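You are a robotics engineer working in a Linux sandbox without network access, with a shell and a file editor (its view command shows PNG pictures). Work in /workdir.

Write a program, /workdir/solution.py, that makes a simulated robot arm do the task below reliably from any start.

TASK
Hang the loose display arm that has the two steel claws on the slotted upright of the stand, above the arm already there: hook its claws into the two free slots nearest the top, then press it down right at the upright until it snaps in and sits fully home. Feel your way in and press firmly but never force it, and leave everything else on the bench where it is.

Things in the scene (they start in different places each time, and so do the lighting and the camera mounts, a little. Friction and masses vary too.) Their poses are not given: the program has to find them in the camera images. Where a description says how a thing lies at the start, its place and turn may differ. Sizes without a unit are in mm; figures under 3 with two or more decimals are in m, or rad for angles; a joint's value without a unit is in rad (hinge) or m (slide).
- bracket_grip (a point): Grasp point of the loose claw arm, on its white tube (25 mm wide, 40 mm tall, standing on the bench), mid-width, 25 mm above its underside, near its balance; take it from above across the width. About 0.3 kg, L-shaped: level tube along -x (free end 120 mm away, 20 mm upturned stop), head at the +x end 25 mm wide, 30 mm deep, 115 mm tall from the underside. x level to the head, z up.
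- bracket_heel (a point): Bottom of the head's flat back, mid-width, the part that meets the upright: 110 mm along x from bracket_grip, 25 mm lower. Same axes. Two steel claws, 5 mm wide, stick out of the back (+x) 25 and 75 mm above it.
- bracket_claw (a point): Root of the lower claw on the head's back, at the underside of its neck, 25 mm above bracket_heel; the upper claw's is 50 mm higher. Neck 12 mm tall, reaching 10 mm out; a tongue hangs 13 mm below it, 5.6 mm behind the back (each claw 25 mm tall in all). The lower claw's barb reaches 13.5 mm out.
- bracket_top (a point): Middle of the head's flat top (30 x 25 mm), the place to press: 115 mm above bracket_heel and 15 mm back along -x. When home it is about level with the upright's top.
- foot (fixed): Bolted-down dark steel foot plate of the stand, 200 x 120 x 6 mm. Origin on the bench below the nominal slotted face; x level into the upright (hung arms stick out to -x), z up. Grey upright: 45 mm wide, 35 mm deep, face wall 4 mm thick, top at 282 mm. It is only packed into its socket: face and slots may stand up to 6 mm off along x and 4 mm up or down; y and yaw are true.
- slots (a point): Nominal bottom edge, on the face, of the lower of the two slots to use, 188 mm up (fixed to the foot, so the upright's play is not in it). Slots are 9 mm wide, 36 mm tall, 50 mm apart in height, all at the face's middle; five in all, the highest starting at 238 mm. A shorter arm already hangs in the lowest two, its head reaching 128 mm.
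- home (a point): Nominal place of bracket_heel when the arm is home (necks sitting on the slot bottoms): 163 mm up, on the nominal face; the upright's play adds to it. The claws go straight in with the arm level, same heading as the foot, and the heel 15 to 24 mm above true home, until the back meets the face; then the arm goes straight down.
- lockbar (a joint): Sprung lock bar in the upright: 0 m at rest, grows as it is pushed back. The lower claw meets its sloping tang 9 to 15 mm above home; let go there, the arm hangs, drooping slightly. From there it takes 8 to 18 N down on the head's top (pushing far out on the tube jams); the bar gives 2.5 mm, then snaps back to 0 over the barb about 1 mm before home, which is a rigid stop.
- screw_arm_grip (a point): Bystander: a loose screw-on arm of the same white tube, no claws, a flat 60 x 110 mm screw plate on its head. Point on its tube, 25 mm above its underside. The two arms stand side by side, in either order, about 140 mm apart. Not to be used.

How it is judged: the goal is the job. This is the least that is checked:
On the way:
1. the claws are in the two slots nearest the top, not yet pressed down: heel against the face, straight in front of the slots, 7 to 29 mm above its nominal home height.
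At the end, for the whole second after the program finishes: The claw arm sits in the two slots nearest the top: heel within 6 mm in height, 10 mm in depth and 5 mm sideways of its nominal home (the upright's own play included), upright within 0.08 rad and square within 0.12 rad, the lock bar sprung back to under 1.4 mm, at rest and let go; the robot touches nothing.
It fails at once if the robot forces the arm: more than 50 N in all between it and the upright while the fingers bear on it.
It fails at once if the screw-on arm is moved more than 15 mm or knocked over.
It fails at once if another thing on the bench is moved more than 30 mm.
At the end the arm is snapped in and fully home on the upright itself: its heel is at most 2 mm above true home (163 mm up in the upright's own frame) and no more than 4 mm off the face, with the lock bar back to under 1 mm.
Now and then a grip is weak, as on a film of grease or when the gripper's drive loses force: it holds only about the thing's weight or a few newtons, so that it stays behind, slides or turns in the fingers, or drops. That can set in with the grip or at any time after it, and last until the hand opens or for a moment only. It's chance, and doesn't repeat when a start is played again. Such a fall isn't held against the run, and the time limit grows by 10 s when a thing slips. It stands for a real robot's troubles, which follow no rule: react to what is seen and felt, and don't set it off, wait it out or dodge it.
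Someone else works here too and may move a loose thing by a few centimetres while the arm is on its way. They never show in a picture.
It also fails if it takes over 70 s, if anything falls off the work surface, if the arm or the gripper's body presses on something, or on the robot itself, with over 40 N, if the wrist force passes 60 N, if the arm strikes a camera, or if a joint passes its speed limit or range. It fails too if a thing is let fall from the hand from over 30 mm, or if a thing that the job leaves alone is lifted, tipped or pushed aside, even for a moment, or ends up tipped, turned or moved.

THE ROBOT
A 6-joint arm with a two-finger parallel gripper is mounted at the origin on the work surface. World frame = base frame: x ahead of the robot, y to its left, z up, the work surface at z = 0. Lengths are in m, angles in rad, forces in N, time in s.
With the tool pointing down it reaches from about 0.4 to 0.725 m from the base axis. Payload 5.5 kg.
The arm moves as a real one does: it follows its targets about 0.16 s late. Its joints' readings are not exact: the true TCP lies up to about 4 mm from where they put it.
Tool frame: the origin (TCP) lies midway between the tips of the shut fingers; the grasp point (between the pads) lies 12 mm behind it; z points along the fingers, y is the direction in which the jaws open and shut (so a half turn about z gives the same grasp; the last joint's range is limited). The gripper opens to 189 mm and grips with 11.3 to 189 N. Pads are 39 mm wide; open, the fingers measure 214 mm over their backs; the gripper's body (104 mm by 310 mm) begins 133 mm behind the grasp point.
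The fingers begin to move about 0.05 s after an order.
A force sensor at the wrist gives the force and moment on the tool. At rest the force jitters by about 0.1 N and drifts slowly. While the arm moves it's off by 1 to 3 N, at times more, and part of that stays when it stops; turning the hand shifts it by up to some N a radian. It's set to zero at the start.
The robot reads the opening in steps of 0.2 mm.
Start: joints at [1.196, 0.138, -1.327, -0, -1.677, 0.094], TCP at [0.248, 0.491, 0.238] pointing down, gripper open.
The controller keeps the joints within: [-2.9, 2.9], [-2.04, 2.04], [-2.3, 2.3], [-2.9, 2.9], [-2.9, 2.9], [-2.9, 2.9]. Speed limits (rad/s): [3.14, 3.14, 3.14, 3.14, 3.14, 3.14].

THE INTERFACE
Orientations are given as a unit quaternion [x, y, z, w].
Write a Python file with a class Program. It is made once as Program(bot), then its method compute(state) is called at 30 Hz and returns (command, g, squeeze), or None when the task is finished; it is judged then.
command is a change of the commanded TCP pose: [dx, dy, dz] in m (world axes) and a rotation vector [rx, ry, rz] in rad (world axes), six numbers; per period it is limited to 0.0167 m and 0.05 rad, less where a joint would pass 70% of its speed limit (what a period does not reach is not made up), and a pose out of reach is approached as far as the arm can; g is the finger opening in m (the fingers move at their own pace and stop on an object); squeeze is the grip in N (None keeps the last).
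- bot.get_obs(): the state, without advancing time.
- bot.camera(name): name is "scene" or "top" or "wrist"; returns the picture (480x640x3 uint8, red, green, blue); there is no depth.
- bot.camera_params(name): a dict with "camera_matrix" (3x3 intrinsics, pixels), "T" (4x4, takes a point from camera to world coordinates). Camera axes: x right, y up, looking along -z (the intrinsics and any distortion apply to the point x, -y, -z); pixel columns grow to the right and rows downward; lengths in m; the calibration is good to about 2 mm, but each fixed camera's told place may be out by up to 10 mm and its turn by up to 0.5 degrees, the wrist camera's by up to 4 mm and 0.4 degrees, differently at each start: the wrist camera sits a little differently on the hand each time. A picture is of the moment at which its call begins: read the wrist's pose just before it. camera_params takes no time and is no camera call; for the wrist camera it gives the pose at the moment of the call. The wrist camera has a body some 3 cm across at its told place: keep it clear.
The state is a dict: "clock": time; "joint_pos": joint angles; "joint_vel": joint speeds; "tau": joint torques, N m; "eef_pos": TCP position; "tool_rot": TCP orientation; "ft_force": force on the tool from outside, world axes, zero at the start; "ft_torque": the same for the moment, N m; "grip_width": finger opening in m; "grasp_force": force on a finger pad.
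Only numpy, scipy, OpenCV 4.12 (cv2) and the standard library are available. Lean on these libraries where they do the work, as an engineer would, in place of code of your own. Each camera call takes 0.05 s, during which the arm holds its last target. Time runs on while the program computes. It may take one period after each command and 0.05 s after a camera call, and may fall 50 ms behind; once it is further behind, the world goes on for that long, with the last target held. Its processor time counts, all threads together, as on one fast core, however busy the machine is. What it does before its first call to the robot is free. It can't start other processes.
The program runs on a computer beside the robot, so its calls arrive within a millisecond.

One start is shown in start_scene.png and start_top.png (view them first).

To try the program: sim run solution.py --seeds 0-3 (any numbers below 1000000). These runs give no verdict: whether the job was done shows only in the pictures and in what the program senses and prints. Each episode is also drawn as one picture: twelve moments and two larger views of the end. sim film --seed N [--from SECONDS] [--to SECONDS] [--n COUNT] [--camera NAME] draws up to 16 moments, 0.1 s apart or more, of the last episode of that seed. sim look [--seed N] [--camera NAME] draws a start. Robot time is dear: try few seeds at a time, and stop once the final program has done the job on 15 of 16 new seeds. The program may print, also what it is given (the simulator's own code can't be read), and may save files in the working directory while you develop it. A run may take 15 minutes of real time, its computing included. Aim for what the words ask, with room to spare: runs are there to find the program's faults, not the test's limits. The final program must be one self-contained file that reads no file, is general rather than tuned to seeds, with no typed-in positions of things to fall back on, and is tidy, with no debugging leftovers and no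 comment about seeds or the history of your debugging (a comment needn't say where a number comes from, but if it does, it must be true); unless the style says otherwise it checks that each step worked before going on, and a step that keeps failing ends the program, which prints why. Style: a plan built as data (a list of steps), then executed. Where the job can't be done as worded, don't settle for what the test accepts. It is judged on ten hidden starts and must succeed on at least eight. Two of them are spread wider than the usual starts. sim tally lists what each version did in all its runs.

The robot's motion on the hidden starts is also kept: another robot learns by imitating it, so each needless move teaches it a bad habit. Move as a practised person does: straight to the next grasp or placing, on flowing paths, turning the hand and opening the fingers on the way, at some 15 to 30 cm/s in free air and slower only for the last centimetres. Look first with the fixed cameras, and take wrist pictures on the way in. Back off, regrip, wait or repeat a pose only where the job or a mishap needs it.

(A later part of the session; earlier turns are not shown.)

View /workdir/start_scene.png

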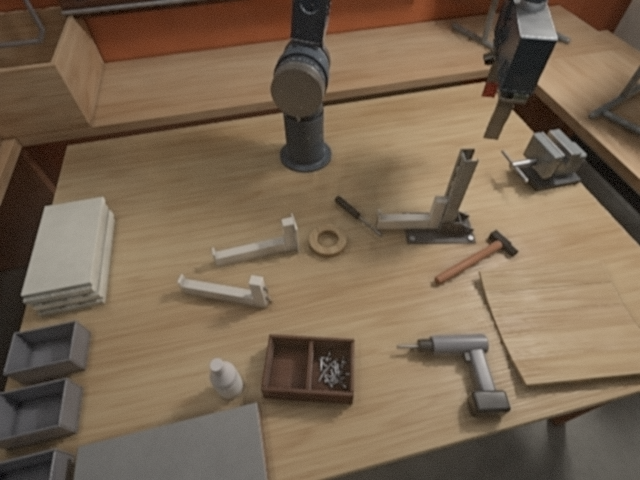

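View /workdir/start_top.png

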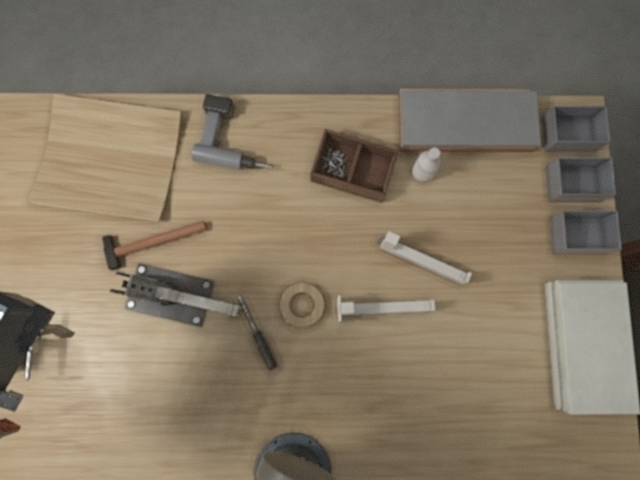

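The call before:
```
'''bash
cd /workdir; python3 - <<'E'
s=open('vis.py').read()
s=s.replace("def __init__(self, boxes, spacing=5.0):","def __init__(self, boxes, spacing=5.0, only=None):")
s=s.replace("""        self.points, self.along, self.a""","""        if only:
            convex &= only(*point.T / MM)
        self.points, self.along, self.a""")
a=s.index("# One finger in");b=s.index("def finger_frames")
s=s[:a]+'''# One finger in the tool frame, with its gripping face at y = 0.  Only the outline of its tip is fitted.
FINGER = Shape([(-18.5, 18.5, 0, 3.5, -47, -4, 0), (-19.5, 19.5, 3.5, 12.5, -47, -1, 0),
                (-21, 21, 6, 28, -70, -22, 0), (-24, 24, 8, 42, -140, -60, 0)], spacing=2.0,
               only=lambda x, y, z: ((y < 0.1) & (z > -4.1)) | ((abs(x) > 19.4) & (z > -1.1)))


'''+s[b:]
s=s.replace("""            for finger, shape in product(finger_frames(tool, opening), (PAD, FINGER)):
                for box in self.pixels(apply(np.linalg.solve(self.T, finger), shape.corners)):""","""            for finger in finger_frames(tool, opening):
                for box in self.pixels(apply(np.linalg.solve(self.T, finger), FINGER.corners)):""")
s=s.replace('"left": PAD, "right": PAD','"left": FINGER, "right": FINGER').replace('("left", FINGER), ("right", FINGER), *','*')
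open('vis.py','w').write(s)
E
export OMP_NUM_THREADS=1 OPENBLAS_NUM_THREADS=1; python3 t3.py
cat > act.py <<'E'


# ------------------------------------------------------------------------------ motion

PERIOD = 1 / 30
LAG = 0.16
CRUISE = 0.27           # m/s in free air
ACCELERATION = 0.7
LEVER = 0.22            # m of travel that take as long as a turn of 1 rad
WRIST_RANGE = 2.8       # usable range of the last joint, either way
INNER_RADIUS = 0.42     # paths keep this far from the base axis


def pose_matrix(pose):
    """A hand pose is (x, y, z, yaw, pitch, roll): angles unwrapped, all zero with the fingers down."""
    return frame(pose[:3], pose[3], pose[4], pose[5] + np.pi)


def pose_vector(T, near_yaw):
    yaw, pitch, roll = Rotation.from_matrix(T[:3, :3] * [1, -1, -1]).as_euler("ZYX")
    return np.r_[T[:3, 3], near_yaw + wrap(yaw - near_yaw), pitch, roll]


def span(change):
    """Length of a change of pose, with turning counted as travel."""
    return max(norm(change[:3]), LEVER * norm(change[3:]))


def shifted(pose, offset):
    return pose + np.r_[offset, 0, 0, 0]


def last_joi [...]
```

```text
{'left': 1.0, 'right': 1.0} [-0.8   1.62 -0.56  1.02  0.39 -3.44  0.35]
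{'left': 1.0, 'right': 1.0} [ 1.97  1.15 -0.16  0.86 -1.43 -0.96  0.13]
{'left': 1.0, 'right': 1.0} [-1.22  1.78  1.1   1.18  1.1   5.14 -0.7 ]
{'left': 1.0, 'right': 1.0} [-0.18 -0.22 -1.54  0.05  0.18  0.27  1.02]
{'left': 1.0, 'right': 1.0} [-0.35 -1.74  2.26 -1.08  0.02 -3.72 -1.43]
{'left': 1.0, 'right': 1.0} [-1.2  -3.34  0.61 -2.11  1.11  3.47 -0.38]
{'left': 1.0, 'right': 1.0} [-1.18  0.41 -2.37  0.65  0.89 -0.44  1.6 ]
{'left': 1.0, 'right': 1.0} [ 0.35  0.04 -0.98  0.29 -0.26 -2.73  0.68]
{'left': 1.0, 'right': 0.94} [ 0.37  0.63 -0.55  0.65 -0.05  4.9   0.4 ]
{'left': 0.94, 'right': 1.0} [-1.86 -0.71 -0.97 -0.47  1.47  1.42  0.62]
{'left': 0.89, 'right': 0.94} [ 2.03  0.99  2.06  0.53 -1.54 -1.22 -1.34]
{'left': 1.0, 'right': 0.94} [-1.98  1.88  1.72  1.23  1.78  2.4  -1.09]
[-0.34  0.21  0.05  0.24  0.3   0.42 -0.01]
seed 4: ran (20.53 s, 0.17 s of it while the program computed)
  peaks (forces smoothed over 0.04 s; joint_speed as a share of its limit): {'wrist_N': 21.28, 'joint_speed': 0.32}
  printed:
    The claw arm is snapped in and home.
seed 4 drawn, picture: /workdir/pics/film_14_4.png
2 0.35 {'left': 1.0, 'right': 1.0} mnt [-0.32 -1.67  2.26 -1.1   0.04 -4.16 -1.45] sag [-0.] up [636. 307.   0.] 74.86 [0. 0.] arm [ 412. -380.    0.] [0. 0. 0.]
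3 1.47 {'foot': 0.93, 'upright': 0.71} mnt [-0.82 -2.18  2.08  0.94 -1.68 -4.16 -2.34] sag [-0.28] up [639.29 302.87   2.16] 74.58 [-3.51  2.16] arm [ 412. -380.    0.] [0. 0. 0.]
4 1.68 {'foot': 1.0, 'upright': 0.84} mnt [-0.81 -2.29  2.07  1.36 -1.64 -4.08 -2.46] sag [-0.17] up [639.4  303.65   2.3 ] 74.68 [-3.63  2.3 ] arm [ 412. -380.    0.] [0. 0. 0.]
5 1.93 {'foot': 1.0, 'upright': 0.95} mnt [-0.71 -2.27  2.01  1.26 -1.28 -3.94 -2.69] sag [-0.04] up [639.19 304.67   2.72] 74.84 [-3.52  2.72] arm [ 412. -380.    0.] [0. 0. 0.]
6 2.18 {'foot': 1.0, 'upright': 0.9} mnt [-0.65 -2.22  1.95  1.09 -1.06 -3.9  -2.9 ] sag [0.08] up [639.14 305.17   3.04] 74.92 [-3.46  3.04] arm [ 412. -380.    0.] [0. 0. 0.]
7 3.97 {'arm': 0.69} mnt [-0.67 -2.21  1.95  1.03 -1.13 -3.88 -2.88] sag [0.16] up [639.12 305.17   3.02] 74.94 [-3.46  3.02] arm [ 412.65 -383.18   -0.  ] [  0.    -0.   -58.99]
8 4.22 {'arm': 0.86} mnt [-0.65 -2.2   1.94  1.01 -1.07 -3.9  -2.95] sag [0.17] up [639.17 305.13   3.02] 74.93 [-3.45  3.02] arm [ 416.7  -383.22   -0.  ] [ 0.   -0.   28.08]
9 4.43 {'arm': 0.77} mnt [-0.64 -2.23  1.93  1.1  -1.04 -3.89 -3.01] sag [0.22] up [639.21 305.2    3.05] 74.93 [-3.46  3.05] arm [ 416.75 -383.06   -0.  ] [-0.   -0.   28.72]
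10 4.68 {'arm': 0.94} mnt [-0.67 -2.2   1.99  1.   -1.12 -3.86 -2.77] sag [0.68] up [639.33 305.21   3.1 ] 74.95 [-3.44  3.1 ] arm [ 416.75 -383.16   -0.  ] [-0.   -0.   29.04]
11 4.93 {'arm': 0.88} mnt [-0.63 -2.25  2.04  1.18 -0.99 -3.87 -2.62] sag [1.07] up [639.28 305.24   3.26] 74.94 [-3.45  3.26] arm [ 416.74 -383.21   -0.01] [-0.   -0.   29.24]
12 5.18 {'arm': 0.88} mnt [-0.54 -2.29  2.09  1.36 -0.69 -3.88 -2.44] sag [1.43] up [639.22 305.25   3.47] 74.93 [-3.44  3.47] arm [ 416.7  -383.26   -0.01] [-0.   -0.   29.31]
13 5.43 {'arm': 0.89} mnt [-0.5  -2.25  2.02  1.21 -0.56 -3.88 -2.72] sag [1.35] up [639.2  305.22   3.39] 74.93 [-3.4   3.39] arm [ 416.75 -383.27   -0.01] [-0.   -0.   29.68]
14 5.78 {'arm': 0.93} mnt [-0.23 -2.17  1.98  0.9   0.32 -4.07 -2.81] sag [1.35] up [639.26 305.19   3.44] 74.92 [-3.41  3.44] arm [-0.28 -0.03 14.45] [-0.3  -0.82  0.18]
15 6.10 {'arm': 0.83} mnt [-0.23 -2.13  1.97  0.73  0.29 -4.05 -2.83] sag [1.36] up [639.26 305.19   3.45] 74.92 [-3.41  3.45] arm [-0.09 -0.04 14.47] [-0.23 -1.29  0.16]
16 6.42 {'arm': 0.88} mnt [-0.28 -2.07  1.95  0.51  0.12 -4.03 -2.9 ] sag [1.29] up [639.23 305.18   3.43] 74.92 [-3.4   3.43] arm [ 0.   -0.03 14.28] [-0.15 -2.16  0.14]
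17 6.73 {'arm': 0.83} mnt [-0.32 -2.06  1.95  0.43 -0.   -4.04 -2.9 ] sag [1.21] up [639.22 305.17   3.41] 74.92 [-3.4   3.41] arm [ 0.05 -0.02 14.05] [-0.12 -2.56  0.15]
18 7.05 {'arm': 0.83} mnt [-0.35 -2.06  1.95  0.43 -0.06 -4.05 -2.86] sag [1.16] up [639.2  305.16   3.4 ] 74.92 [-3.4  3.4] arm [ 0.04 -0.01 13.9 ] [-0.17 -2.71  0.17]
19 7.37 {'arm': 0.67} mnt [-0.37 -2.06  1.98  0.44 -0.11 -4.06 -2.76] sag [1.13] up [639.19 305.16   3.42] 74.92 [-3.4   3.42] arm [-0.03  0.   13.78] [-0.22 -2.97  0.17]
20 7.68 {'arm': 0.78} mnt [-0.38 -2.06  2.02  0.44 -0.12 -4.05 -2.62] sag [1.13] up [639.18 305.16   3.45] 74.92 [-3.4   3.45] arm [ 0.01  0.01 13.7 ] [-0.31 -3.17  0.16]
21 8.00 {'arm': 0.78} mnt [-0.4  -2.07  2.    0.47 -0.16 -4.1  -2.7 ] sag [1.06] up [639.17 305.15   3.41] 74.92 [-3.4   3.41] arm [ 0.42  0.02 13.51] [-0.3  -2.92  0.21]
22 8.32 {'arm': 1.0, 'foot': 0.5} mnt [-0.4  -2.08  1.95  0.55 -0.15 -4.09 -2.88] sag [1.] up [639.35 305.41   3.36] 74.97 [-3.41  3.36] arm [ 0.52  0.03 13.35] [-0.29 -3.53  0.26]
23 8.63 {'arm': 1.0, 'foot': 1.0} mnt [-0.4  -2.09  1.95  0.57 -0.15 -4.1  -2.9 ] sag [1.06] up [639.21 305.63   3.44] 75.02 [-3.47  3.44] arm [ 0.67  0.03 13.22] [-0.25 -4.12  0.32]
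24 8.95 {'arm': 0.94, 'foot': 1.0, 'upright': 0.99} mnt [-0.42 -2.1   1.94  0.62 -0.22 -4.13 -2.93] sag [1.03] up [639.19 305.62   3.37] 75.06 [-3.48  3.37] arm [ 0.71  0.03 13.05] [-0.32 -4.93  0.35]
0.00 survey   q [ 75.94 422.11 238.03] f [0. 0. 0.] lead [0. 0. 0.] tq [ 0.   -0.    0.01] w 188.5 g 0
0.35 reach    q [ 75.94 422.12 238.03] f [0.  0.2 0.1] lead [ 3.1 -2.7  2.2] tq [-0. -0.  0.] w 188.5 g 0
5.43 grip     q [-722.07   35.3    13.01] f [ 0.3 -0.1 -0.5] lead [-0.7 -0.4 -2.7] tq [ 0.01 -0.01  0.01] w 58.0 g 0
5.67 carry    q [-615.79   61.9    -3.32] f [ 2.  -0.9  2.3] lead [-0.3 -0.2  0.4] tq [ 0.65 -0.21 -0.  ] w 24.7 g 100
8.98 insert   q [-42.34   0.15 181.44] f [ 1.2 -0.6 -4.3] lead [ 4.1 14.6  0.7] tq [ 0.12 -0.06  0.  ] w 24.7 g 100
9.02 insert   q [-39.5    0.11 181.7 ] f [-2.1  0.1  0.2] lead [ 3.5 12.7  0.4] tq [-0.11  0.02 -0.01] w 24.7 g 100
9.05 insert   q [-36.63   0.06 181.91] f [-0.7  0.8  0.8] lead [ 3.  10.7  0.2] tq [ 0.05 -0.02 -0.  ] w 24.7 g 100
9.08 insert   q [-33.95   0.02 182.02] f [ 0.1 -0.   0.7] lead [2.4 8.9 0.1] tq [ 0.13 -0.05 -0.  ] w 24.7 g 100
9.12 insert   q [-31.65  -0.   182.08] f [-0.4 -0.3  0.3] lead [2.  7.5 0. ] tq [ 0.14 -0.06 -0.01] w 24.7 g 100
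9.15 insert   q [-29.75   0.01 182.13] f [ 0.5 -0.1  0. ] lead [ 1.8  6.5 -0. ] tq [ 0.1  -0.05  0.  ] w 24.7 g 100
9.18 insert   q [-28.16   0.02 182.18] f [ 0.2  0.4 -0.1] lead [ 1.6  5.8 -0.1] tq [ 0.07 -0.03 -0.  ] w 24.7 g 100
9.22 insert   q [-26.8    0.03 182.24] f [-0.2 -0.3 -0.2] lead [ 1.4  5.3 -0.1] tq [ 0.04 -0.02  0.  ] w 24.7 g 100
9.25 insert   q [-25.61   0.04 182.29] f [-0.6 -0.1 -0.4] lead [ 1.4  4.9 -0.2] tq [ 0.01 -0.02 -0.  ] w 24.7 g 100
9.28 insert   q [-24.52   0.04 182.35] f [-0.4 -0.2 -0.7] lead [ 1.3  4.7 -0.2] tq [-0. -0. -0.] w 24.7 g 100
9.32 insert   q [-23.53   0.02 182.39] f [-0.4  0.  -0.2] lead [ 1.2  4.5 -0.3] tq [-0.02 -0.01 -0.  ] w 24.7 g 100
9.35 insert   q [-22.57   0.02 182.43] f [-0.4  0.3  0.2] lead [ 1.2  4.4 -0.3] tq [-0.02 -0.01 -0.  ] w 24.7 g 100
9.38 insert   q [-21.66   0.01 182.46] f [-0.2  0.2  0.2] lead [ 1.2  4.3 -0.3] tq [-0.02 -0.01 -0.  ] w 24.7 g 100
9.42 insert   q [-20.77  -0.   182.49] f [ 0.1  0.1 -0.2] lead [ 1.1  4.3 -0.4] tq [-0.03 -0.   -0.01] w 24.7 g 100
9.45 insert   q [-19.89  -0.   182.5 ] f [-0.2 -0.2  0.2] lead [ 1.1  4.2 -0.4] tq [-0.03 -0.01 -0.  ] w 24.7 g 100
9.48 insert   q [-19.03  -0.01 182.51] f [-0.1 -0.3  0.2] lead [ 1.1  4.2 -0.4] tq [-0.04 -0.    0.  ] w 24.7 g 100
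9.52 insert   q [-18.17  -0.01 182.52] f [-0.1 -0.4 -0. ] lead [ 1.1  4.2 -0.4] tq [-0.04 -0.01 -0.  ] w 24.7 g 100
9.55 insert   q [-17.32  -0.01 182.52] f [ 0.  -0.2  0.2] lead [ 1.   3.7 -0.4] tq [-0.03 -0.01 -0.  ] w 24.7 g 100
9.58 insert   q [-16.47  -0.01 182.52] f [-0.2 -0.1  0.2] lead [ 0.8  3.2 -0.4] tq [-0.04  0.   -0.  ] w 24.7 g 100
9.62 insert   q [-15.64  -0.01 182.52] f [-0.1  0.1 -0. ] lead [ 0.7  2.7 -0.4] tq [-0.01 -0.01 -0.  ] w 24.7 g 100
9.65 insert   q [-14.91  -0.   182.52] f [ 0.  -0.1 -0. ] lead [ 0.6  2.3 -0.4] tq [ 0.01 -0.02  0.  ] w 24.7 g 100
9.68 insert   q [-14.29   0.01 182.51] f [ 0.3 -0.   0. ] lead [ 0.5  2.1 -0.4] tq [-0.   -0.02 -0.  ] w 24.7 g 100
9.72 insert   q [-13.75   0.01 182.51] f [ 0.2  0.2 -0.1] lead [ 0.5  1.9 -0.4] tq [ 0.01 -0.01  0.  ] w 24.7 g 100
9.75 insert   q [-13.44  -0.1  182.49] f [ 0.1  0.  -0.1] lead [ 0.4  1.9 -0.4] tq [-0.02 -0.01 -0.  ] w 24.7 g 100
9.78 insert   q [-13.17  -0.22 182.49] f [-0.4 -0.2 -0.1] lead [ 0.3  2.  -0.4] tq [-0.06 -0.02 -0.  ] w 24.7 g 100
9.82 insert   q [-12.82  -0.25 182.5 ] f [-0.4 -0.3 -0. ] lead [ 0.3  2.  -0.5] tq [-0.04 -0.01 -0.  ] w 24.7 g 100
9.85 insert   q [-12.44  -0.25 182.51] f [-0.4  0.  -0.3] lead [ 0.3  1.9 -0.5] tq [-0.03 -0.01  0.  ] w 24.7 g 100
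9.88 insert   q [-12.09  -0.25 182.51] f [-0.3  0.2  0.1] lead [ 0.3  1.9 -0.5] tq [-0.03 -0.   -0.  ] w 24.7 g 100
9.92 insert   q [-11.75  -0.26 182.51] f [-0.3 -0.  -0.3] lead [ 0.3  1.9 -0.5] tq [-0.03 -0.   -0.  ] w 24.7 g 100
9.95 insert   q [-11.41  -0.25 182.5 ] f [-0.5 -0.  -0.4] lead [ 0.3  1.9 -0.5] tq [-0.03  0.   -0.  ] w 24.7 g 100
9.98 insert   q [-11.07  -0.26 182.51] f [-0.6 -0.2 -0.1] lead [ 0.3  1.9 -0.5] tq [-0.03 -0.01 -0.  ] w 24.7 g 100
10.02 insert   q [-10.74  -0.27 182.51] f [-0.3  0.  -0.4] lead [ 0.2  1.9 -0.5] tq [-0.02 -0.   -0.  ] w 24.7 g 100
10.05 insert   q [-10.4   -0.27 182.51] f [-0.2  0.6 -0.1] lead [ 0.2  1.9 -0.5] tq [-0.03 -0.   -0.01] w 24.7 g 100
10.08 insert   q [-10.07  -0.27 182.5 ] f [ 0.2  0.4 -0.4] lead [ 0.2  1.9 -0.5] tq [-0.03  0.   -0.  ] w 24.7 g 100
10.12 insert   q [ -9.73  -0.27 182.51] f [-0.   0.1 -0.3] lead [ 0.2  1.9 -0.5] tq [-0.03  0.01  0.  ] w 24.7 g 100
10.15 insert   q [ -9.4   -0.27 182.51] f [-0.2  0.4 -0.3] lead [ 0.2  1.9 -0.5] tq [-0.03 -0.01 -0.  ] w 24.7 g 100
10.18 insert   q [ -9.06  -0.26 182.5 ] f [ 0.   0.2 -0.2] lead [ 0.2  1.9 -0.5] tq [-0.03 -0.   -0.01] w 24.7 g 100
10.22 insert   q [ -8.73  -0.27 182.51] f [ 0.1  0.2 -0. ] lead [ 0.2  1.9 -0.5] tq [-0.02 -0.   -0.01] w 24.7 g 100
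10.25 insert   q [ -8.39  -0.27 182.51] f [ 0.1  0.2 -0.1] lead [ 0.2  1.9 -0.5] tq [-0.03  0.   -0.  ] w 24.7 g 100
10.28 insert   q [ -8.06  -0.27 182.5 ] f [-0.2  0.1 -0. ] lead [ 0.2  1.9 -0.5] tq [-0.03  0.   -0.  ] w 24.7 g 100
10.32 insert   q [ -7.72  -0.27 182.5 ] f [-0.   0.2 -0.3] lead [ 0.2  1.9 -0.5] tq [-0.03  0.01 -0.01] w 24.7 g 100
10.35 insert   q [ -7.39  -0.27 182.5 ] f [ 0.1  0.  -0.5] lead [ 0.2  1.9 -0.5] tq [-0.03  0.   -0.  ] w 24.7 g 100
10.38 insert   q [ -7.05  -0.27 182.5 ] f [-0.1  0.1  0. ] lead [ 0.2  1.9 -0.5] tq [-0.04  0.   -0.01] w 24.7 g 100
10.42 insert   q [ -6.73  -0.27 182.5 ] f [ 0.1  0.5 -0.3] lead [ 0.2  1.9 -0.5] tq [-0.03  0.   -0.01] w 24.7 g 100
10.45 insert   q [ -6.39  -0.26 182.5 ] f [-0.2  0.4 -0.3] lead [ 0.2  1.9 -0.5] tq [-0.03  0.   -0.01] w 24.7 g 100
10.48 insert   q [ -6.05  -0.27 182.5 ] f [-0.2  0.2 -0.2] lead [ 0.2  1.9 -0.5] tq [-0.04 -0.   -0.  ] w 24.7 g 100
10.52 insert   q [ -5.72  -0.27 182.49] f [-0.1  0.4 -0.3] lead [ 0.2  1.9 -0.5] tq [-0.03  0.01 -0.  ] w 24.7 g 100
10.55 insert   q [ -5.39  -0.27 182.49] f [-0.1  0.2  0.1] lead [ 0.2  1.9 -0.5] tq [-0.03  0.01 -0.01] w 24.7 g 100
10.58 insert   q [ -5.06  -0.27 182.5 ] f [-0.1  0.1 -0.3] lead [ 0.2  1.9 -0.5] tq [-0.03  0.   -0.  ] w 24.7 g 100
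10.62 insert   q [ -4.73  -0.27 182.5 ] f [-0.1  0.4 -0.2] lead [ 0.2  1.9 -0.5] tq [-0.03  0.01 -0.  ] w 24.7 g 100
10.65 insert   q [ -4.39  -0.26 182.49] f [-0.3  0.4 -0.3] lead [ 0.2  1.9 -0.5] tq [-0.03 -0.   -0.  ] w 24.7 g 100
10.68 insert   q [ -4.06  -0.27 182.5 ] f [-0.2  0.3 -0. ] lead [ 0.2  1.9 -0.5] tq [-0.03  0.   -0.  ] w 24.7 g 100
10.72 insert   q [ -3.73  -0.27 182.49] f [-0.4  0.2 -0.3] lead [ 0.2  1.9 -0.5] tq [-0.03  0.01 -0.01] w 24.7 g 100
10.75 insert   q [ -3.39  -0.27 182.49] f [-0.   0.2 -0.5] lead [ 0.2  1.9 -0.5] tq [-0.03  0.01 -0.  ] w 24.7 g 100
10.78 insert   q [ -3.07  -0.27 182.49] f [-0.2  0.3 -0.4] lead [ 0.2  1.9 -0.5] tq [-0.03  0.   -0.  ] w 24.7 g 100
10.82 insert   q [ -2.73  -0.27 182.5 ] f [-0.2  0.2 -0.3] lead [ 0.2  1.9 -0.5] tq [-0.03  0.   -0.  ] w 24.7 g 100
10.85 insert   q [ -2.4   -0.27 182.49] f [ 0.2  0.4 -0.3] lead [ 0.2  1.9 -0.5] tq [-0.03 -0.   -0.01] w 24.7 g 100
10.88 insert   q [ -2.06  -0.27 182.49] f [-0.2  0.5 -0.1] lead [ 0.2  1.9 -0.5] tq [-0.03  0.   -0.  ] w 24.7 g 100
10.92 insert   q [ -1.73  -0.28 182.5 ] f [ 0.3  0.2 -0.3] lead [ 0.2  1.9 -0.5] tq [-0.02  0.   -0.  ] w 24.7 g 100
10.95 insert   q [ -1.4   -0.28 182.5 ] f [ 0.1  0.2 -0.1] lead [ 0.2  1.9 -0.5] tq [-0.03  0.    0.  ] w 24.7 g 100
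10.98 insert   q [ -1.07  -0.28 182.49] f [ 0.1  0.  -0.3] lead [ 0.2  1.9 -0.5] tq [-0.03  0.   -0.01] w 24.7 g 100
11.02 insert   q [ -0.73  -0.28 182.5 ] f [ 0.2  0.  -0.2] lead [ 0.2  1.9 -0.5] tq [-0.03 -0.   -0.01] w 24.7 g 100
11.05 insert   q [ -0.4   -0.28 182.49] f [ 0.1  0.4 -0. ] lead [ 0.2  1.9 -0.5] tq [-0.03 -0.   -0.01] w 24.7 g 100
11.08 insert   q [ -0.07  -0.28 182.49] f [0.1 0.3 0.1] lead [ 0.2  1.9 -0.5] tq [-0.03 -0.01 -0.  ] w 24.7 g 100
11.12 insert   q [  0.18  -0.26 182.46] f [-4.7 -0.3 -1.2] lead [0. 0. 0.] tq [-1.3   0.21 -0.02] w 24.7 g 100
11.15 insert   q [  0.23  -0.17 182.34] f [-6.  -0.8 -0.6] lead [ 0.1 -0.1  0.1] tq [-1.45  0.11 -0.1 ] w 24.7 g 100
11.18 insert   q [  0.23  -0.15 182.28] f [-6. -1. -0.] lead [ 0.1 -0.1  0.1] tq [-1.33  0.12 -0.09] w 24.7 g 100
11.22 insert   q [  0.21  -0.14 182.33] f [-7.  -1.2 -0.6] lead [ 0.2 -0.1  0.1] tq [-1.68  0.12 -0.1 ] w 24.7 g 100
11.25 insert   q [  0.19  -0.1  182.36] f [-6.2 -1.6 -1.1] lead [ 0.2 -0.1  0. ] tq [-1.58  0.02 -0.15] w 24.7 g 100
11.28 insert   q [  0.19  -0.1  182.37] f [-6.3 -1.5 -1. ] lead [ 0.2 -0.1  0. ] tq [-1.57 -0.03 -0.16] w 24.7 g 100
11.32 insert   q [  0.18  -0.09 182.36] f [-6.  -1.7 -1. ] lead [ 0.2 -0.1  0. ] tq [-1.53 -0.05 -0.17] w 24.7 g 100
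11.35 insert   q [  0.18  -0.09 182.36] f [-6.  -1.7 -1.1] lead [ 0.2 -0.1  0. ] tq [-1.48 -0.06 -0.17] w 24.7 g 100
11.38 insert   q [  0.18  -0.09 182.36] f [-5.7 -1.5 -0.7] lead [ 0.2 -0.1  0. ] tq [-1.46 -0.07 -0.18] w 24.7 g 100
11.42 insert   q [  0.18  -0.09 182.37] f [-5.7 -1.3 -0.8] lead [ 0.2 -0.1  0. ] tq [-1.44 -0.07 -0.17] w 24.7 g 100
11.45 insert   q [  0.17  -0.08 182.36] f [-5.5 -1.7 -0.8] lead [ 0.2 -0.1  0. ] tq [-1.44 -0.09 -0.18] w 24.7 g 100
11.48 insert   q [  0.18  -0.08 182.36] f [-5.4 -1.8 -0.9] lead [ 0.2 -0.1  0. ] tq [-1.44 -0.08 -0.18] w 24.7 g 100
11.52 lower    q [  0.18  -0.08 182.37] f [-5.5 -1.7 -0.8] lead [ 0.2 -0.1 -0.3] tq [-1.43 -0.09 -0.18] w 24.7 g 100
11.55 lower    q [  0.18  -0.08 182.37] f [-5.7 -1.9 -0.7] lead [ 0.2 -0.1 -0.7] tq [-1.43 -0.09 -0.18] w 24.7 g 100
11.58 lower    q [  0.17  -0.08 182.36] f [-5.7 -1.6 -0.7] lead [ 0.2 -0.1 -1. ] tq [-1.43 -0.09 -0.18] w 24.7 g 100
11.62 lower    q [  0.18  -0.09 182.37] f [-5.7 -1.7 -0.9] lead [ 0.2 -0.1 -1.3] tq [-1.43 -0.09 -0.18] w 24.7 g 100
11.65 lower    q [  0.18  -0.08 182.37] f [-5.9 -1.8 -0.9] lead [ 0.2 -0.1 -1.6] tq [-1.43 -0.09 -0.18] w 24.7 g 100
< truncated lines 127-158 >
...0
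14.15 press    q [-27.74  -0.38 306.03] f [ 0.3 -0.1  0.2] lead [-0.4  0.1 -4.3] tq [0.01 0.   0.  ] w 0.5 g 0
14.18 press    q [-27.58  -0.54 305.01] f [ 0.2 -0.1 -0.7] lead [-0.6 -0.  -3.7] tq [ 0.02 -0.04 -0.  ] w 0.5 g 0
14.22 press    q [-27.47  -0.64 304.1 ] f [ 0.4 -0.1 -1. ] lead [-0.7 -0.1 -3.1] tq [ 0.02 -0.05  0.  ] w 0.5 g 0
14.25 press    q [-27.45  -0.65 303.35] f [ 0.3 -0.4 -1.1] lead [-0.7 -0.1 -2.7] tq [ 0.02 -0.04  0.  ] w 0.5 g 0
14.28 press    q [-27.46  -0.61 302.76] f [ 0.1 -0.1 -0.9] lead [-0.6 -0.1 -2.4] tq [ 0.01 -0.02  0.01] w 0.5 g 0
14.32 press    q [-27.51  -0.54 302.28] f [ 0.4 -0.1 -0.9] lead [-0.6 -0.1 -2.3] tq [ 0.   -0.02  0.  ] w 0.5 g 0
14.35 press    q [-27.54  -0.49 301.88] f [ 0.2 -0.  -0.5] lead [-0.5 -0.1 -2.2] tq [ 0.01 -0.01  0.  ] w 0.5 g 0
14.38 press    q [-27.58  -0.43 301.52] f [ 0.3  0.1 -0.4] lead [-0.4 -0.  -2.2] tq [ 0.   -0.01  0.  ] w 0.5 g 0
14.42 press    q [-27.61  -0.38 301.19] f [ 0.3 -0.2 -0.5] lead [-0.4 -0.  -2.2] tq [ 0.   -0.01  0.01] w 0.5 g 0
14.45 press    q [-27.64  -0.35 300.88] f [-0.1 -0.  -0.3] lead [-0.3 -0.  -2.2] tq [ 0.   -0.01 -0.  ] w 0.5 g 0
14.48 press    q [-27.66  -0.31 300.56] f [ 0.3 -0.2 -0.3] lead [-0.3  0.  -2.2] tq [ 0.01 -0.01  0.01] w 0.5 g 0
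14.52 press    q [-27.68  -0.28 300.25] f [ 0.1  0.1 -0.1] lead [-0.3  0.  -2.2] tq [ 0.   -0.    0.01] w 0.5 g 0
14.55 press    q [-27.63  -0.21 299.92] f [ 0.2 -0.2 -0.2] lead [-0.2 -0.  -2.2] tq [-0.03 -0.03  0.  ] w 0.5 g 0
14.58 press    q [-27.47  -0.04 299.57] f [ 0.7  0.1 -0.1] lead [-0.1 -0.2 -2.2] tq [0.05 0.01 0.  ] w 0.5 g 0
14.62 press    q [-27.43   0.01 299.24] f [ 0.3  0.1 -0.1] lead [-0.1 -0.3 -2.2] tq [ 0.02 -0.    0.01] w 0.5 g 0
14.65 press    q [-27.44   0.02 298.91] f [ 0.1  0.  -0.2] lead [-0.  -0.3 -2.2] tq [-0.01 -0.02 -0.  ] w 0.5 g 0
14.68 press    q [-27.44   0.03 298.58] f [ 0.5  0.  -0.4] lead [-0.  -0.3 -2.2] tq [ 0.   -0.01  0.  ] w 0.5 g 0
14.72 press    q [-27.45   0.04 298.25] f [ 0.3 -0.1 -0.6] lead [-0.  -0.3 -2.2] tq [-0.   -0.01  0.01] w 0.5 g 0
14.75 press    q [-27.45   0.04 297.92] f [ 0.1 -0.2 -0.4] lead [-0.  -0.3 -2.2] tq [-0.01 -0.02  0.01] w 0.5 g 0
14.78 press    q [-27.45   0.04 297.58] f [ 0.  -0.1 -0.5] lead [-0.  -0.3 -2.2] tq [ 0.   -0.01  0.  ] w 0.5 g 0
14.82 press    q [-27.45   0.04 297.25] f [-0.  -0.1 -0.6] lead [-0.  -0.3 -2.2] tq [-0.   -0.01  0.01] w 0.5 g 0
14.85 press    q [-27.45   0.05 296.91] f [-0.3 -0.1 -0.2] lead [-0.  -0.3 -2.2] tq [-0.   -0.01  0.  ] w 0.5 g 0
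14.88 press    q [-27.45   0.04 296.58] f [ 0.3 -0.2 -0.5] lead [-0.  -0.3 -2.2] tq [-0.   -0.02  0.  ] w 0.5 g 0
14.92 press    q [-27.45   0.04 296.24] f [ 0.1 -0.3 -0.4] lead [-0.  -0.3 -2.2] tq [-0.   -0.01  0.  ] w 0.5 g 0
14.95 press    q [-27.45   0.04 295.91] f [ 0.1  0.  -0.3] lead [-0.  -0.3 -2.2] tq [-0.01 -0.01  0.  ] w 0.5 g 0
14.98 press    q [-27.45   0.04 295.57] f [ 0.1 -0.3 -0.4] lead [-0.  -0.3 -2.2] tq [ 0.   -0.02  0.  ] w 0.5 g 0
15.02 press    q [-27.45   0.04 295.23] f [-0.2 -0.  -0.5] lead [-0.  -0.3 -2.2] tq [-0.01 -0.01 -0.  ] w 0.5 g 0
15.05 press    q [-27.45   0.04 294.9 ] f [-0.3 -0.3 -0.7] lead [-0.  -0.3 -2.2] tq [-0.01 -0.01  0.  ] w 0.5 g 0
15.08 press    q [-27.45   0.04 294.55] f [-0.2 -0.1 -0.4] lead [-0.  -0.3 -2.2] tq [-0.01 -0.01 -0.  ] w 0.5 g 0
15.12 press    q [-27.45   0.04 294.22] f [ 0.2  0.1 -0.4] lead [-0.  -0.3 -2.2] tq [-0.01 -0.01  0.  ] w 0.5 g 0
15.15 press    q [-27.45   0.04 293.89] f [-0.1 -0.  -0.5] lead [-0.  -0.3 -2.2] tq [-0.01 -0.02  0.  ] w 0.5 g 0
15.18 press    q [-27.45   0.04 293.55] f [-0.3  0.1 -0.6] lead [-0.  -0.3 -2.2] tq [-0.01 -0.02  0.  ] w 0.5 g 0
15.22 press    q [-27.45   0.04 293.22] f [ 0.1  0.1 -0.6] lead [-0.  -0.3 -2.2] tq [-0.01 -0.01  0.  ] w 0.5 g 0
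15.25 press    q [-27.44   0.04 292.88] f [ 0.1 -0.1 -0.5] lead [-0.  -0.3 -2.2] tq [-0.   -0.01  0.  ] w 0.5 g 0
15.28 press    q [-27.45   0.04 292.55] f [-0.  -0.3 -0.3] lead [-0.  -0.3 -2.2] tq [-0.01 -0.01 -0.  ] w 0.5 g 0
15.32 press    q [-27.45   0.04 292.21] f [ 0.2 -0.4 -0.7] lead [-0.  -0.3 -2.2] tq [-0.   -0.01  0.  ] w 0.5 g 0
15.35 press    q [-27.44   0.04 291.88] f [-0.4 -0.4 -0.5] lead [-0.  -0.3 -2.2] tq [-0.   -0.01  0.  ] w 0.5 g 0
15.38 press    q [-27.45   0.04 291.54] f [ 0.2 -0.3 -0.2] lead [-0.  -0.3 -2.2] tq [-0.01 -0.01  0.  ] w 0.5 g 0
15.42 press    q [-27.44   0.03 291.21] f [ 0.  -0.  -0.1] lead [-0.  -0.3 -2.2] tq [-0.01 -0.01  0.  ] w 0.5 g 0
15.45 press    q [-27.44   0.04 290.88] f [0.2 0.1 0. ] lead [-0.  -0.3 -2.2] tq [-0.   -0.01  0.01] w 0.5 g 0
15.48 press    q [-27.44   0.04 290.54] f [-0.1  0.3 -0.3] lead [-0.  -0.3 -2.2] tq [-0.   -0.01  0.  ] w 0.5 g 0
15.52 press    q [-27.45   0.04 290.21] f [-0.   0.1 -0.6] lead [-0.  -0.3 -2.2] tq [-0. -0. -0.] w 0.5 g 0
15.55 press    q [-27.45   0.03 289.88] f [-0.   0.  -0.4] lead [-0.  -0.3 -2.2] tq [-0.   -0.01  0.  ] w 0.5 g 0
15.58 press    q [-27.44   0.04 289.54] f [ 0.2 -0.  -0.5] lead [-0.  -0.3 -2.2] tq [-0.01 -0.01  0.01] w 0.5 g 0
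15.62 press    q [-27.44   0.04 289.21] f [ 0.1  0.  -0.4] lead [-0.  -0.3 -2.2] tq [-0.   -0.02 -0.  ] w 0.5 g 0
15.65 press    q [-27.44   0.03 288.88] f [ 0.2 -0.1 -0.4] lead [-0.  -0.3 -2.2] tq [-0.   -0.01  0.  ] w 0.5 g 0
15.68 press    q [-27.44   0.04 288.54] f [-0.  -0.1 -0.2] lead [-0.  -0.3 -2.2] tq [-0.   -0.01  0.  ] w 0.5 g 0
15.72 press    q [-27.44   0.04 288.21] f [-0.1  0.  -0.2] lead [-0.  -0.3 -2.2] tq [-0.   -0.01 -0.  ] w 0.5 g 0
15.75 press    q [-27.44   0.04 287.88] f [ 0.3  0.3 -0.1] lead [-0.  -0.3 -2.2] tq [ 0.   -0.02  0.01] w 0.5 g 0
15.78 press    q [-27.44   0.03 287.55] f [ 0.1  0.1 -0.2] lead [-0.  -0.3 -2.2] tq [-0.01 -0.01  0.  ] w 0.5 g 0
15.82 press    q [-27.44   0.04 287.21] f [ 0.1  0.2 -0.5] lead [-0.  -0.3 -2.2] tq [-0.   -0.01 -0.  ] w 0.5 g 0
15.85 press    q [-27.44   0.03 286.88] f [ 0.1  0.  -0.1] lead [-0.  -0.3 -2.2] tq [-0.01 -0.01  0.  ] w 0.5 g 0
15.88 press    q [-27.44   0.03 286.54] f [-0.4 -0.  -0.1] lead [-0.  -0.3 -2.2] tq [-0.01 -0.02  0.01] w 0.5 g 0
15.92 press    q [-27.44   0.04 286.2 ] f [ 0.1 -0.1 -0.6] lead [-0.  -0.3 -2.2] tq [-0.01 -0.01  0.01] w 0.5 g 0
15.95 press    q [-27.44   0.04 285.87] f [-0.1 -0.  -0.6] lead [-0.  -0.3 -2.2] tq [-0.   -0.01  0.  ] w 0.5 g 0
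15.98 press    q [-27.44   0.04 285.54] f [ 0.1  0.1 -0.1] lead [-0.  -0.3 -2.2] tq [ 0.01 -0.01 -0.  ] w 0.5 g 0
16.02 press    q [-27.43  -0.   285.31] f [-0.9 -0.4  4.5] lead [-0.1 -0.3 -2.3] tq [-0.19 -0.1  -0.01] w 0.5 g 3
16.05 press    q [-27.4   -0.03 285.18] f [-0.9 -0.   5.4] lead [-0.1 -0.3 -2.5] tq [-0.24 -0.1  -0.01] w 0.5 g 3
16.08 press    q [-27.39  -0.05 285.  ] f [-0.9 -0.3  5.7] lead [-0.1 -0.3 -2.7] tq [-0.26 -0.14 -0.01] w 0.5 g 3
16.12 press    q [-27.37  -0.07 284.75] f [-0.9 -0.7  5.4] lead [-0.2 -0.3 -2.7] tq [-0.26 -0.15 -0.02] w 0.5 g 3
16.15 press    q [-27.35  -0.08 284.45] f [-1.  -0.3  5.8] lead [-0.2 -0.3 -2.8] tq [-0.25 -0.16 -0.02] w 0.5 g 3
16.18 press    q [-27.35  -0.1  284.13] f [-0.7 -0.2  5.6] lead [-0.2 -0.3 -2.8] tq [-0.22 -0.18 -0.02] w 0.5 g 3
16.22 press    q [-27.32  -0.1  283.81] f [ 0.2 -0.3  1.4] lead [-0.2 -0.4 -2.8] tq [ 0.03 -0.13  0.  ] w 0.5 g 0
16.25 press    q [-27.34  -0.07 283.29] f [0.4 0.2 1.3] lead [-0.2 -0.4 -2.6] tq [ 0.2  -0.17  0.  ] w 0.5 g 1
16.28 press    q [-27.33  -0.08 282.84] f [ 0.5 -0.2  2.6] lead [-0.2 -0.4 -2.3] tq [ 0.14 -0.17 -0.  ] w 0.5 g 2
16.32 press    q [-27.32  -0.1  282.47] f [ 0.2 -0.5  2.8] lead [-0.2 -0.4 -2.1] tq [ 0.16 -0.2   0.  ] w 0.5 g 2
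16.35 press    q [-27.32  -0.1  282.12] f [ 0.4 -0.1  2.9] lead [-0.2 -0.4 -1.8] tq [ 0.22 -0.21  0.  ] w 0.5 g 2
16.38 press    q [-27.31  -0.1  281.82] f [ 0.7 -0.3  3.1] lead [-0.2 -0.4 -1.7] tq [ 0.26 -0.24 -0.  ] w 0.5 g 2
16.42 press    q [-27.31  -0.1  281.56] f [ 0.9 -0.1  3.6] lead [-0.2 -0.4 -1.6] tq [ 0.3  -0.26  0.  ] w 0.5 g 2
16.45 press    q [-27.31  -0.1  281.35] f [ 1.2 -0.3  3.7] lead [-0.2 -0.4 -1.5] tq [ 0.34 -0.28  0.  ] w 0.5 g 2
16.48 press    q [-27.31  -0.1  281.15] f [ 1.3 -0.2  4. ] lead [-0.2 -0.4 -1.4] tq [ 0.38 -0.3   0.  ] w 0.5 g 2
16.52 press    q [-27.31  -0.1  280.99] f [ 1.2 -0.3  4. ] lead [-0.2 -0.4 -1.4] tq [ 0.42 -0.31 -0.  ] w 0.5 g 2
16.55 press    q [-27.31  -0.09 280.82] f [ 1.3 -0.4  4.2] lead [-0.2 -0.4 -1.3] tq [ 0.46 -0.33  0.  ] w 0.5 g 2
16.58 press    q [-27.31  -0.09 280.67] f [ 1.4 -0.7  4.1] lead [-0.2 -0.4 -1.3] tq [ 0.5  -0.35  0.  ] w 0.5 g 2
16.62 press    q [-27.31  -0.09 280.52] f [ 1.7 -0.5  4.2] lead [-0.2 -0.4 -1.3] tq [ 0.54 -0.36  0.01] w 0.5 g 2
16.65 press    q [-27.31  -0.09 280.38] f [ 2.1 -0.7  4.5] lead [-0.2 -0.4 -1.3] tq [ 0.58 -0.37  0.02] w 0.5 g 2
16.68 press    q [-27.31  -0.09 280.23] f [ 2.2 -0.7  5. ] lead [-0.2 -0.4 -1.3] tq [ 0.61 -0.39  0.01] w 0.5 g 3
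16.72 press    q [-27.31  -0.09 280.11] f [ 2.3 -0.4  4.7] lead [-0.2 -0.4 -1.3] tq [ 0.63 -0.38  0.01] w 0.5 g 3
16.75 press    q [-27.3   -0.09 279.96] f [ 2.  -0.4  5. ] lead [-0.2 -0.4 -1.3] tq [ 0.64 -0.38  0.01] w 0.5 g 3
16.78 press    q [-27.3   -0.1  279.84] f [ 2.2 -0.6  5.1] lead [-0.2 -0.4 -1.3] tq [ 0.65 -0.39  0.01] w 0.5 g 3
16.82 press    q [-27.29  -0.1  279.71] f [ 2.2 -0.4  5.1] lead [-0.2 -0.4 -1.3] tq [ 0.66 -0.38  0.01] w 0.5 g 3
16.85 press    q [-27.29  -0.11 279.58] f [ 2.1 -0.5  5. ] lead [-0.2 -0.4 -1.3] tq [ 0.68 -0.38  0.01] w 0.5 g 3
16.88 press    q [-27.28  -0.11 279.45] f [ 2.4 -0.2  5.1] lead [-0.2 -0.4 -1.3] tq [ 0.69 -0.38  0.01] w 0.5 g 3
16.92 press    q [-27.28  -0.12 279.32] f [ 2.3 -0.6  4.9] lead [-0.2 -0.4 -1.3] tq [ 0.71 -0.39  0.02] w 0.5 g 3
16.95 press    q [-27.27  -0.12 279.19] f [ 2.5 -0.4  5.2] lead [-0.2 -0.4 -1.3] tq [ 0.71 -0.38  0.01] w 0.5 g 3
16.98 press    q [-27.27  -0.12 279.06] f [ 2.3 -0.5  5.4] lead [-0.2 -0.4 -1.3] tq [ 0.72 -0.39  0.01] w 0.5 g 3
17.02 press    q [-27.27  -0.13 278.93] f [ 2.5 -0.5  5. ] lead [-0.2 -0.4 -1.3] tq [ 0.74 -0.39  0.02] w 0.5 g 3
17.05 press    q [-27.43   0.02 278.64] f [-0.1 -0.5  0. ] lead [-0.  -0.3 -1.2] tq [-0.05 -0.02 -0.  ] w 0.5 g 0
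17.08 press    q [-27.6    0.21 278.27] f [ 0.3  0.2 -0.5] lead [ 0.2 -0.2 -0.9] tq [-0.    0.01  0.  ] w 0.5 g 0
17.12 press    q [-27.72   0.35 277.99] f [-0.5  1.  -0.5] lead [ 0.3 -0.1 -0.8] tq [-0.03  0.07  0.  ] w 0.5 g 0
17.15 press    q [-27.69   0.3  277.79] f [ 0.  -0.1 -0.6] lead [ 0.3 -0.1 -0.7] tq [-0.01 -0.02 -0.  ] w 0.5 g 0
17.18 press    q [-27.63   0.24 277.65] f [ 0.4  0.3 -0.4] lead [ 0.2 -0.2 -0.7] tq [ 0.01 -0.01  0.  ] w 0.5 g 0
17.22 press    q [-27.59   0.2  277.55] f [ 0.2  0.1 -0.2] lead [ 0.2 -0.2 -0.7] tq [ 0.   -0.02 -0.  ] w 0.5 g 0
17.25 press    q [-27.57   0.17 277.46] f [-0.  -0.2 -0.3] lead [ 0.1 -0.2 -0.8] tq [-0.   -0.01 -0.  ] w 0.5 g 0
17.28 press    q [-27.55   0.16 277.37] f [0.4 0.1 0. ] lead [ 0.1 -0.2 -0.8] tq [ 0.01 -0.01  0.  ] w 0.5 g 0
17.32 press    q [-27.53   0.14 277.29] f [ 0.1  0.2 -0.1] lead [ 0.1 -0.2 -0.9] tq [-0.   -0.01 -0.  ] w 0.5 g 0
17.35 press    q [-27.52   0.12 277.19] f [ 0.2  0.1 -0.2] lead [ 0.1 -0.2 -0.9] tq [-0.   -0.01 -0.01] w 0.5 g 0
17.38 press    q [-27.51   0.11 277.1 ] f [ 0.2  0.2 -0.2] lead [ 0.1 -0.2 -0.9] tq [ 0.   -0.01  0.  ] w 0.5 g 0
17.42 press    q [-27.49   0.1  276.99] f [ 0.  -0.1 -0.3] lead [ 0.  -0.3 -1. ] tq [-0.   -0.01 -0.  ] w 0.5 g 0
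17.45 press    q [-27.49   0.09 276.89] f [ 0.3  0.  -0.5] lead [ 0.  -0.3 -1. ] tq [-0.   -0.01  0.01] w 0.5 g 0
17.48 press    q [-27.47   0.08 276.77] f [ 0.1 -0.  -0.2] lead [ 0.  -0.3 -1. ] tq [-0.   -0.01  0.01] w 0.5 g 0
17.52 press    q [-27.48   0.07 276.66] f [ 0.3  0.1 -0.2] lead [ 0.  -0.3 -1. ] tq [ 0.   -0.02  0.01] w 0.5 g 0
17.55 press    q [-27.47   0.07 276.53] f [ 0.3 -0.2 -0.6] lead [ 0.  -0.3 -1.1] tq [ 0.   -0.01  0.01] w 0.5 g 0
17.58 press    q [-27.46   0.06 276.41] f [ 0.4  0.  -0.4] lead [-0.  -0.3 -1.1] tq [ 0.01 -0.01  0.01] w 0.5 g 0
17.62 press    q [-27.46   0.06 276.29] f [-0.  -0.2  0.7] lead [-0.  -0.3 -1.1] tq [ 0.   -0.01  0.  ] w 0.5 g 1
17.65 press    q [-27.45   0.04 276.25] f [-0.1  0.2  2.7] lead [-0.  -0.3 -1.2] tq [-0.05  0.03  0.  ] w 0.5 g 2
17.68 press    q [-27.44   0.03 276.24] f [-0.2  0.1  3.5] lead [-0.  -0.3 -1.3] tq [-0.08  0.05  0.  ] w 0.5 g 2
17.72 press    q [-27.45   0.03 276.21] f [-0.4  0.4  5. ] lead [-0.  -0.3 -1.4] tq [-0.12  0.11  0.  ] w 0.5 g 3
17.75 press    q [-27.44   0.03 276.19] f [-1.   0.5  6.3] lead [-0.  -0.3 -1.5] tq [-0.13  0.14  0.01] w 0.5 g 3
17.78 press    q [-27.44   0.02 276.18] f [-1.   0.6  7.4] lead [-0.1 -0.3 -1.6] tq [-0.18  0.18  0.02] w 0.5 g 4
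17.82 press    q [-27.43   0.01 276.16] f [-1.1  0.6  8.5] lead [-0.1 -0.3 -1.8] tq [-0.21  0.22  0.01] w 0.5 g 5
17.85 press    q [-27.44   0.01 276.15] f [-1.1  1.   9.8] lead [-0.1 -0.3 -1.9] tq [-0.22  0.27  0.02] w 0.5 g 5
17.88 press    q [-27.44   0.   276.13] f [-1.4  0.9 10.6] lead [-0.1 -0.3 -2. ] tq [-0.25  0.29  0.03] w 0.5 g 6
17.92 press    q [-27.44   0.   276.11] f [-1.7  0.8 12. ] lead [-0.1 -0.3 -2.1] tq [-0.29  0.33  0.03] w 0.5 g 6
17.95 press    q [-27.43  -0.01 276.09] f [-1.9  1.  13. ] lead [-0.1 -0.3 -2.2] tq [-0.33  0.34  0.03] w 0.5 g 7
17.98 press    q [-27.43  -0.01 276.08] f [-2.1  0.8 14.1] lead [-0.1 -0.3 -2.3] tq [-0.38  0.38  0.03] w 0.5 g 7
18.02 press    q [-27.43  -0.02 276.06] f [-2.   1.  14.9] lead [-0.1 -0.3 -2.4] tq [-0.43  0.38  0.02] w 0.5 g 8
18.05 press    q [-27.42  -0.03 276.04] f [-2.5  1.1 16.4] lead [-0.1 -0.3 -2.6] tq [-0.47  0.41  0.02] w 0.5 g 8
18.08 press    q [-27.42  -0.04 276.02] f [-2.6  1.1 17.2] lead [-0.1 -0.3 -2.7] tq [-0.52  0.44  0.02] w 0.5 g 9
18.12 press    q [-27.42  -0.04 276.01] f [-2.9  1.1 18.2] lead [-0.1 -0.3 -2.8] tq [-0.56  0.47  0.03] w 0.5 g 9
18.15 press    q [-27.42  -0.05 275.99] f [-3.   1.1 19.5] lead [-0.1 -0.3 -2.9] tq [-0.6   0.5   0.03] w 0.5 g 10
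18.18 press    q [-27.41  -0.06 275.97] f [-3.6  1.5 20.5] lead [0. 0. 0.] tq [-0.64  0.54  0.03] w 0.5 g 10
18.22 press    q [-27.41  -0.06 275.96] f [-3.8  1.1 20.9] lead [-0. -0.  0.] tq [-0.69  0.56  0.03] w 0.5 g 11
18.25 press    q [-27.4   -0.06 275.96] f [-3.7  1.5 20.6] lead [-0. -0.  0.] tq [-0.7   0.58  0.03] w 0.5 g 11
18.28 press    q [-27.41  -0.06 275.96] f [-3.5  1.2 20.2] lead [-0. -0.  0.] tq [-0.7   0.59  0.03] w 0.5 g 10
18.32 press    q [-27.41  -0.07 275.96] f [-3.6  1.4 20.5] lead [-0. -0.  0.] tq [-0.69  0.59  0.03] w 0.5 g 10
18.35 press    q [-27.41  -0.07 275.96] f [-3.6  1.3 20.3] lead [-0. -0.  0.] tq [-0.69  0.59  0.04] w 0.5 g 10
18.38 press    q [-27.41  -0.06 275.96] f [-3.5  1.4 20.5] lead [-0. -0.  0.] tq [-0.69  0.59  0.03] w 0.5 g 10
18.42 press    q [-27.45  -0.02 275.96] f [-2.4  0.1 19.7] lead [0. 0. 0.] tq [-0.39  0.06  0.  ] w 0.5 g 10
18.45 press    q [-27.45   0.   276.03] f [-1.4  0.4 12.3] lead [ 0.1  0.  -0.1] tq [-0.29  0.01  0.  ] w 0.5 g 6
18.48 withdraw q [-27.45   0.02 276.05] f [-0.9 -0.6 10.2] lead [0.1 0.  1.1] tq [-0.2  -0.12 -0.  ] w 0.5 g 5
```

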